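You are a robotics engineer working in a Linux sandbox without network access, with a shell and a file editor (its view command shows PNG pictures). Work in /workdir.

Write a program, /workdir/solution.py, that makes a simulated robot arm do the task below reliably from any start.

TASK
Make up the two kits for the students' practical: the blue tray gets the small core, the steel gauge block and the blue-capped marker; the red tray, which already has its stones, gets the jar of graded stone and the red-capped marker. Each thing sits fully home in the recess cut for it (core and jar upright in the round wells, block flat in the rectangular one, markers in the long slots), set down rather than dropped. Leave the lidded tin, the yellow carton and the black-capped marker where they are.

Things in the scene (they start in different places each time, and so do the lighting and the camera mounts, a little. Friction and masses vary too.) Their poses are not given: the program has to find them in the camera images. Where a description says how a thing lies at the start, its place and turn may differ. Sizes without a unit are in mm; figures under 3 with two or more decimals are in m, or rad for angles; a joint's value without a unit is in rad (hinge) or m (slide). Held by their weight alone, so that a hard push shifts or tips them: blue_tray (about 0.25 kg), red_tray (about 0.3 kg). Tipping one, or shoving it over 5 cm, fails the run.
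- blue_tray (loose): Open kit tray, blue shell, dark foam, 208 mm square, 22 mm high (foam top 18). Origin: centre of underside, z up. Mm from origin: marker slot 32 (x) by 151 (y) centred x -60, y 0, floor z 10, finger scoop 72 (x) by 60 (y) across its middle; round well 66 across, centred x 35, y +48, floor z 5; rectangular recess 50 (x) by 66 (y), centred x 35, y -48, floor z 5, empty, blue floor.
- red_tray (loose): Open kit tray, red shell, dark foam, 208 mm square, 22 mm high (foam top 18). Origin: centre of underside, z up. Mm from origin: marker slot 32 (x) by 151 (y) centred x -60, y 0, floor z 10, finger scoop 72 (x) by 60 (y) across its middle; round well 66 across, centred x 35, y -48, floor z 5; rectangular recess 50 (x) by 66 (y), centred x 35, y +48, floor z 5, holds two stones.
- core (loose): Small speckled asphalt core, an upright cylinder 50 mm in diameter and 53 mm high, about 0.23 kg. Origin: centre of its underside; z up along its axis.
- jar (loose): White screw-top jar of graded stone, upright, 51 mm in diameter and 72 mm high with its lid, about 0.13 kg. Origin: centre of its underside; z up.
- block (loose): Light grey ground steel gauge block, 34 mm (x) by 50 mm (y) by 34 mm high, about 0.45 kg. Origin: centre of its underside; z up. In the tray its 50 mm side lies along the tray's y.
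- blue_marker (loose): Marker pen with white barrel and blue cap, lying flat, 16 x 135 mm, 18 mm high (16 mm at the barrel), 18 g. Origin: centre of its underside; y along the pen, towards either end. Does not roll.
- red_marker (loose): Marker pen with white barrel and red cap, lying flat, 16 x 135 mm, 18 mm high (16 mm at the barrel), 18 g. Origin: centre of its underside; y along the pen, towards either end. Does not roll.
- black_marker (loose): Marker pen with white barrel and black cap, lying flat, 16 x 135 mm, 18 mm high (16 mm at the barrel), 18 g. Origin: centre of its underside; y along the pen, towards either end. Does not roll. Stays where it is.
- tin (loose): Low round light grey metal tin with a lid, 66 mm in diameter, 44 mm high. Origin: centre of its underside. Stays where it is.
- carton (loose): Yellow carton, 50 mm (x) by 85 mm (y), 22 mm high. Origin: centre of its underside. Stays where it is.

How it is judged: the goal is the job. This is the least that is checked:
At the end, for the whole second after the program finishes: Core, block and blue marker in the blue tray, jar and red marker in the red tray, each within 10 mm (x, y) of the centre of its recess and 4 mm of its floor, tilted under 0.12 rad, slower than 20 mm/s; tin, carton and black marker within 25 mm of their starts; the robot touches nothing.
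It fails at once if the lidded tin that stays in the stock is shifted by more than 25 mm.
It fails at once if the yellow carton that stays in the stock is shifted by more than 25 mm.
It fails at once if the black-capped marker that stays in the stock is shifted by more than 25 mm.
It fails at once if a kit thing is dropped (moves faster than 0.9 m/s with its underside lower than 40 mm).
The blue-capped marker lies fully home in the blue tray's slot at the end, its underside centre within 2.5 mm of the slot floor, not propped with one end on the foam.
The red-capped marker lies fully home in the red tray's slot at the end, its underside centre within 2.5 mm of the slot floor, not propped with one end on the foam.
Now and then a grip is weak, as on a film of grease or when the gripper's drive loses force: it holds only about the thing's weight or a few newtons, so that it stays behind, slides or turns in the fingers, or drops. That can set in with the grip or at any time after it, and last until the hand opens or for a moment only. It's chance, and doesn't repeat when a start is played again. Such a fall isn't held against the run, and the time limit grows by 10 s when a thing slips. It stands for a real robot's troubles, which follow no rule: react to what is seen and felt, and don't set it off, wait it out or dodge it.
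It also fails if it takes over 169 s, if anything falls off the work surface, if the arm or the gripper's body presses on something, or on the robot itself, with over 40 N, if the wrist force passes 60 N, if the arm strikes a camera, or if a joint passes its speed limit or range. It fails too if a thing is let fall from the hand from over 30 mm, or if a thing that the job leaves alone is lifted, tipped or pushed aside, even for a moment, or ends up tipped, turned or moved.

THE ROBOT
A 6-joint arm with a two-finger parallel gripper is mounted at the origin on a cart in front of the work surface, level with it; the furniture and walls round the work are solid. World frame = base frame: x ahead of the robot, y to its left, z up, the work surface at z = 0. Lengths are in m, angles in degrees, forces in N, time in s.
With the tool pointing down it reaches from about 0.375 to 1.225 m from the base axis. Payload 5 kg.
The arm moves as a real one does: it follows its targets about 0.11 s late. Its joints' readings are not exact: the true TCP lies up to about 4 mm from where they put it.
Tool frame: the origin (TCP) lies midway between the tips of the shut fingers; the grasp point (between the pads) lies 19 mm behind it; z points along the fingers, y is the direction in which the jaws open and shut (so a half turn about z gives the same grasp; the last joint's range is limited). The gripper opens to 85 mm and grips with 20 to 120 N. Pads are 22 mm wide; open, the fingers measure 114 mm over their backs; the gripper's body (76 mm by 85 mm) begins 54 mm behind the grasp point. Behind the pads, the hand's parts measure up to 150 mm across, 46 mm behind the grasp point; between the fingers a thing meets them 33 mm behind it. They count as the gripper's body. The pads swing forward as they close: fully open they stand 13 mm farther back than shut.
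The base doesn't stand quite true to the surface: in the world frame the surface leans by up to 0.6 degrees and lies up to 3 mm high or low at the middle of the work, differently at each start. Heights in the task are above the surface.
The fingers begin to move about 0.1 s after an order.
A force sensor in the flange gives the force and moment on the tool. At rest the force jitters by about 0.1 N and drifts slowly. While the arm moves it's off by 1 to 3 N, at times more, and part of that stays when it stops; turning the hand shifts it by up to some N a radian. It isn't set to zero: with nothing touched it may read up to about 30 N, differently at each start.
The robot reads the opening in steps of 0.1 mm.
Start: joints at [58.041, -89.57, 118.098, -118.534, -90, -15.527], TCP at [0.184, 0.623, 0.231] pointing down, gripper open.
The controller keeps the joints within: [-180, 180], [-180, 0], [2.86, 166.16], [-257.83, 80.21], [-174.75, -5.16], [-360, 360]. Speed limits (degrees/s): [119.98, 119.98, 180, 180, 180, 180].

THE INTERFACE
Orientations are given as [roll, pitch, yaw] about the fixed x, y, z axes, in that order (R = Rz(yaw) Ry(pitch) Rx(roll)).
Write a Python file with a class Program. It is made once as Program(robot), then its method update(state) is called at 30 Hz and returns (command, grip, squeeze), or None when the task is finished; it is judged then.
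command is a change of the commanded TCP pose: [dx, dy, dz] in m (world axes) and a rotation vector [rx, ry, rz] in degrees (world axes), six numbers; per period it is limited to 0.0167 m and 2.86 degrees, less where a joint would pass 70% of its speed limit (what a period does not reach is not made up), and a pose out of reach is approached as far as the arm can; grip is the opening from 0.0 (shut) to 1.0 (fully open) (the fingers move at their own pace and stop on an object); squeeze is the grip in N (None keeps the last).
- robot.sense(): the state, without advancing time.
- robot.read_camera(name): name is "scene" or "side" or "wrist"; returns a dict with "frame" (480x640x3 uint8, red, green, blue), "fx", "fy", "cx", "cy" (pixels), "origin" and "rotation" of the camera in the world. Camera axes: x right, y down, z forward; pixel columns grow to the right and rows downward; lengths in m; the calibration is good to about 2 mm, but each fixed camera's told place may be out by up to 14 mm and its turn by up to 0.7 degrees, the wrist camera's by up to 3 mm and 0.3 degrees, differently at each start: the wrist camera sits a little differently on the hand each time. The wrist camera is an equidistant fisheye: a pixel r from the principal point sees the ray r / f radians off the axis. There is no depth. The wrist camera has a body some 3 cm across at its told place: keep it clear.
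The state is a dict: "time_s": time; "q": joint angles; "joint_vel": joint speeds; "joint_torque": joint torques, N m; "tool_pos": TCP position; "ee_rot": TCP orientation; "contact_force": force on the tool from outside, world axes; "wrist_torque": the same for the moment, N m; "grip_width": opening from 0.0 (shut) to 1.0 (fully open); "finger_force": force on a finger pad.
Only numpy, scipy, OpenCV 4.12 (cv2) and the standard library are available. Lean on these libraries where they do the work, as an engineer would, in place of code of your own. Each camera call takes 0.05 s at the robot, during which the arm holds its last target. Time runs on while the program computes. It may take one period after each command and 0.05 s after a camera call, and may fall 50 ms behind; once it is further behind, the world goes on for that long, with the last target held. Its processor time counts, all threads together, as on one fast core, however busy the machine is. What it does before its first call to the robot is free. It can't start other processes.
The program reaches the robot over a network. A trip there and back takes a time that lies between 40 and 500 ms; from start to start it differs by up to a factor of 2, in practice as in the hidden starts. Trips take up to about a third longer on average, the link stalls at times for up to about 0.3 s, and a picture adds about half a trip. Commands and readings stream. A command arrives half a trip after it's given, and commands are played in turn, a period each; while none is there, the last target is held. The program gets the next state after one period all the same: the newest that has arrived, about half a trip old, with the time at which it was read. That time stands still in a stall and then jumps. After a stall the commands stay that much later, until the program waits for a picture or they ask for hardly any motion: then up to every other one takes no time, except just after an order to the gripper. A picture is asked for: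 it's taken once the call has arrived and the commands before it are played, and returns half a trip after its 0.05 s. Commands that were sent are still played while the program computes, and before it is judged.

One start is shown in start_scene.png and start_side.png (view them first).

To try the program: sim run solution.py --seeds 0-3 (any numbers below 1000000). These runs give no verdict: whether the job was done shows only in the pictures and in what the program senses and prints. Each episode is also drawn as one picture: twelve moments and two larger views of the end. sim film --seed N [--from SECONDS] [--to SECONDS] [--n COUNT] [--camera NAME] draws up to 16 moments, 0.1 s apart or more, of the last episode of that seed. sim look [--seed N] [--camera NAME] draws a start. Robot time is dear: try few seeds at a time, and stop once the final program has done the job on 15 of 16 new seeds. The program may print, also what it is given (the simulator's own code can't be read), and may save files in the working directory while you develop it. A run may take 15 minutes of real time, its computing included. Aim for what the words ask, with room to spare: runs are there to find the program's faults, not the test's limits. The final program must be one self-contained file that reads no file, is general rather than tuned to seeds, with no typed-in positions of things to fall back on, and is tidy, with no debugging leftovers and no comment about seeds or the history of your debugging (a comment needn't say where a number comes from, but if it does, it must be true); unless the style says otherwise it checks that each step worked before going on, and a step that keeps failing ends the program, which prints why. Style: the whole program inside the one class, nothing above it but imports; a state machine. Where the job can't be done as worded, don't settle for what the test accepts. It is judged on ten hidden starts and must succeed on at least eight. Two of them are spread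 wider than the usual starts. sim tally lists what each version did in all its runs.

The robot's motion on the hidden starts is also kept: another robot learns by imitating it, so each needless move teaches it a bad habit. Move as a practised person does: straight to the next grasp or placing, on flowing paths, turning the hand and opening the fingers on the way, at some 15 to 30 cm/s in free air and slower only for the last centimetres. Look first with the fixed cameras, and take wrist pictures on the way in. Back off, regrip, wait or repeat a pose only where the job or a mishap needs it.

View /workdir/start_scene.png

View /workdir/start_side.png

```bash
cd /workdir; ls -la; sim --help; nproc; python3 -c "import cv2,scipy,numpy,sys;print(cv2.__version__,scipy.__version__,numpy.__version__,sys.version)"; pip list 2>/dev/null
```

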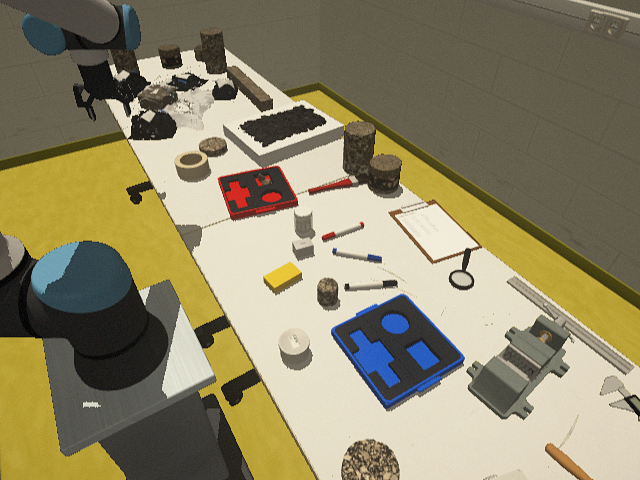

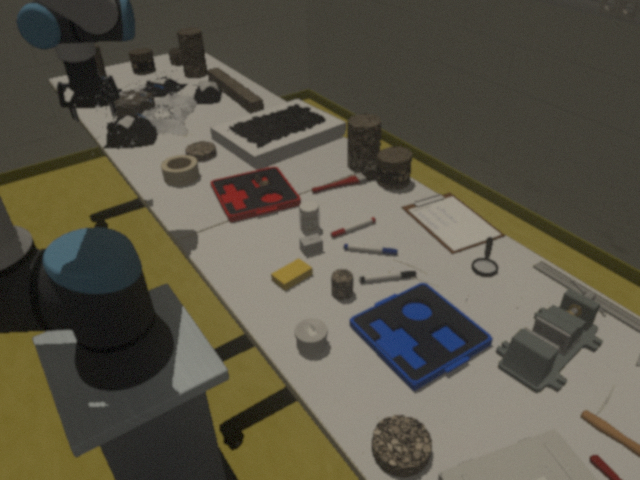

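```text
total 992
drwxr-xr-x  3 agent agent   4096 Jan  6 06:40 .
drwxr-xr-x 23 root  root    4096 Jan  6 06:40 ..
drwxr-xr-x  2 agent agent   4096 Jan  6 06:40 pics
-rw-r--r--  1 agent agent 532085 Jan  1  1970 start_scene.png
-rw-r--r--  1 agent agent 467598 Jan  1  1970 start_side.png
usage: sim [-h] {run,look,film,tally} ...

positional arguments:
  {run,look,film,tally}

options:
  -h, --help            show this help message and exit
4
4.12.0 1.16.1 2.3.5 3.13.15 (main, Aug  5 2026, 12:25:43) [GCC 15.3.0]
```

```bash
cd /workdir; for c in run look film tally; do sim $c --help; done; ls pics; for s in 0 1 2 3 4 5; do sim look --seed $s; done; sim look --seed 0 --camera wrist
```

```text
usage: sim run [-h] [--seeds SEEDS] [--film] program

positional arguments:
  program

options:
  -h, --help     show this help message and exit
  --seeds SEEDS
  --film
usage: sim look [-h] [--seed SEED] [--camera CAMERA]

options:
  -h, --help       show this help message and exit
  --seed SEED
  --camera CAMERA
usage: sim film [-h] [--seed SEED] [--from START] [--to STOP] [--n N]
                [--camera CAMERA]

options:
  -h, --help       show this help message and exit
  --seed SEED
  --from START
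  --to STOP
  --n N
  --camera CAMERA
usage: sim tally [-h] [program]

positional arguments:
  program

options:
  -h, --help  show this help message and exit
picture: /workdir/pics/look_1.png
picture: /workdir/pics/look_2.png
picture: /workdir/pics/look_3.png
picture: /workdir/pics/look_4.png
picture: /workdir/pics/look_5.png
picture: /workdir/pics/look_6.png
picture: /workdir/pics/look_7.png
```

```bash
cd /workdir; python3 -c "
import cv2,numpy as np
im=[cv2.imread(f'pics/look_{i}.png') for i in range(1,8)]
print([i.shape for i in im])
cv2.imwrite('m.png',np.vstack([np.hstack(im[0:3]),np.hstack(im[3:6])]))"
```

View /workdir/m.png

View /workdir/pics/look_7.png

```text
[(480, 640, 3), (480, 640, 3), (480, 640, 3), (480, 640, 3), (480, 640, 3), (480, 640, 3), (480, 640, 3)]
```

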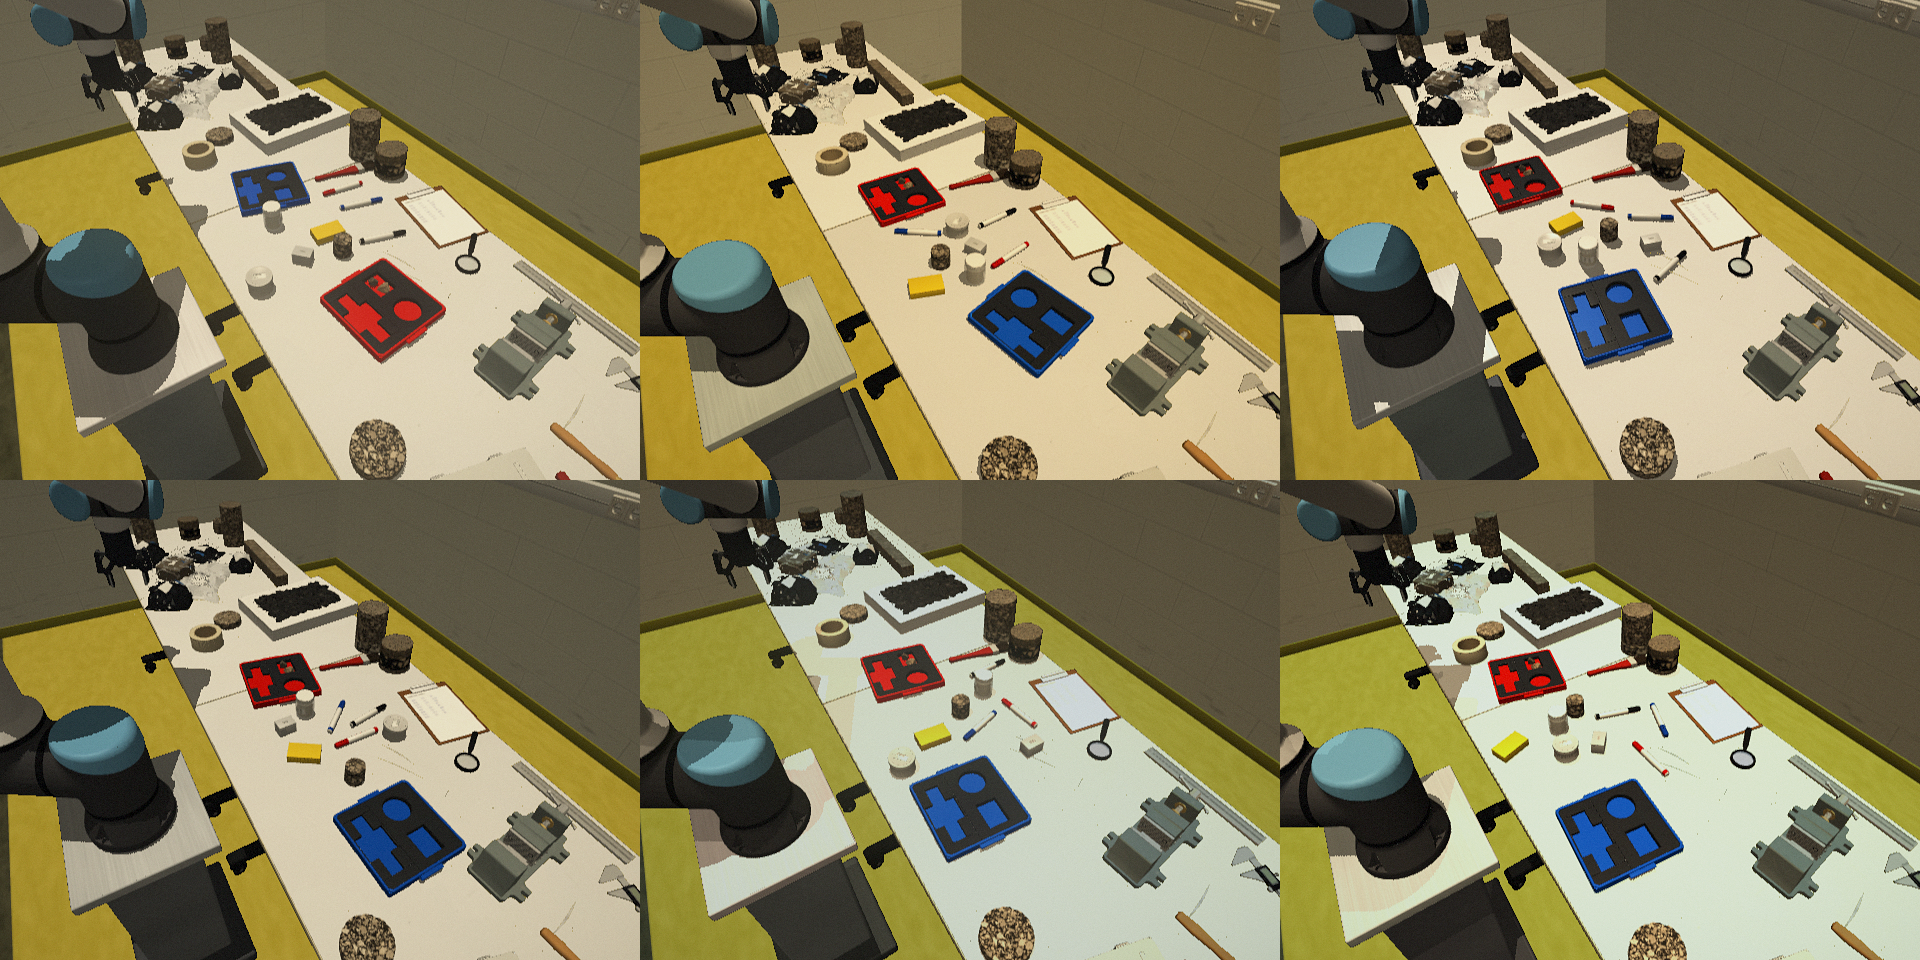

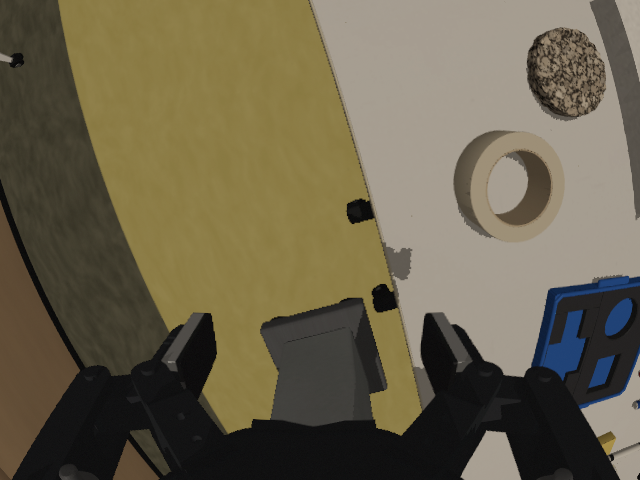

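```bash
mkdir -p /workdir/data; cd /workdir; cat > probe.py <<'E'
import numpy as np, pickle, time, os
from scipy.spatial.transform import Rotation as Ro
class Program:
    def __init__(s, robot):
        s.r=robot; s.g=s.run(); s.D=[]; s.log=[]
    def update(s, st):
        s.st=st; s.log.append(st)
        return next(s.g,None)
    def snap(s,n):
        c=s.r.read_camera(n); s.D.append((n,c,s.r.sense(),s.p.copy(),s.R.as_matrix()))
    def move(s,p,R,T,grip=1.):
        p0=s.p.copy(); R0=s.R; rv=(R*R0.inv()).as_rotvec(); n=int(T*30); a0=0
        for i in range(1,n+1):
            u=i/n; a=u*u*(3-2*u)
            d=(np.array(p)-p0)*(a-a0); r=rv*(a-a0); a0=a
            s.p=s.p+d; s.R=Ro.from_rotvec(r)*s.R
            yield np.r_[d,np.degrees(r)],grip,None
    def run(s):
        st=s.st; print(st)
        s.p=np.array(st['tool_pos']); s.R=Ro.from_euler('xyz',st['ee_rot'],degrees=True)
        for n in ('scene','side','wrist'):
            s.snap(n); c=s.D[-1][1]; print(n,{k:v for k,v in c.items() if k!='frame'}, s.r.sense()['time_s'])
        c=s.D[-1][1]
        print('cam in tool',s.R.inv().apply(np.array(c['origin'])-s.p))
        down=lambda y: Ro.from_euler('xyz',[180,0,y],degrees=True)
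        y0=st['ee_rot'][2]
        for p,y,T in (([.5,.25,.25],y0-20,2.5),([.55,0,.25],y0-40,1.5),([.55,-.25,.25],y0-60,1.5),([.6,0,.13],y0-60,1.5)):
            yield from s.move(p,down(y),T)
            s.snap('wrist')
            for i in range(12): yield np.zeros(6),1.,None
            s.snap('wrist')
        for g in (.6,.3,0):
            for i in range(30): yield np.zeros(6),g,None
            s.snap('wrist')
        k=len(os.listdir('/workdir/data'))
        pickle.dump((s.D,s.log),open(f'/workdir/data/p{time.time():.2f}.pk','wb'))
E
time sim run probe.py --seeds 0; ls data
```

```text
seed 0: ran (15.78 s)
  peaks (forces smoothed over 0.04 s; joint_speed as a share of its limit): {'wrist_N': 0.97, 'joint_speed': 0.26}
  printed:
    {'time_s': 0.0, 'q': array([  58.0394404 ,  -89.57114023,  118.10032371, -118.53306257,
            -90.00018154,  -15.53023875]), 'joint_vel': array([ 0.04588608, -0.02717139, -0.07882893, -0.03741112, -0.005055  ,
           -0.00084703]), 'joint_torque': array([ 3.43741214e-02, -4.22772452e+01, -4.12975457e+01, -4.12094959e+00,
           -6.16149232e-03,  9.68494299e-03]), 'tool_pos': array([0.18388576, 0.62344235, 0.23132774]), 'ee_rot': array([ 1.79998786e+02, -3.68885763e-03,  7.35696792e+01]), 'contact_force': array([  3.96736966,   7.26357721, -12.14341783]), 'wrist_torque': array([ 0.18524666, -0.23674464, -0.07985163]), 'finger_force': 0.0, 'grip_width': 0.9995081967213115}
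    scene {'fx': 429.4750382392144, 'fy': 429.4750382392144, 'cx': 318.51196147675165, 'cy': 239.01927187589234, 'origin': array([ 0.0808825 , -0.70330434,  0.82369308]), 'rotation': array([-133.20770506,    1.90733723,  -31.46778945])} 0.1583
    side {'fx': 548.710665968725, 'fy': 548.710665968725, 'cx': 322.780420219841, 'cy': 242.08975128365117, 'origin': array([-0.07871688, -0.84061754,  0.8342477 ]), 'rotation': array([-127.64102144,    1.6677049 ,  -35.01276329])} 0.3583
    wrist {'fx': 371.64829954431775, 'fy': 371.64829954431775, 'cx': 325.8981582560569, 'cy': 244.04730226010352, 'origin': array([0.20990506, 0.69653305, 0.37458032]), 'rotation': array([ 1.62602471e+02,  3.48843145e-03, -1.63931504e+01])} 0.5667
    cam in tool [ 0.07747475  0.00428619 -0.1432475 ]
seed 0 drawn, picture: /workdir/pics/film_1_0.png
1 run
p1799217752.09.pk

real	0m27.732s
user	0m0.023s
sys	0m0.008s
```

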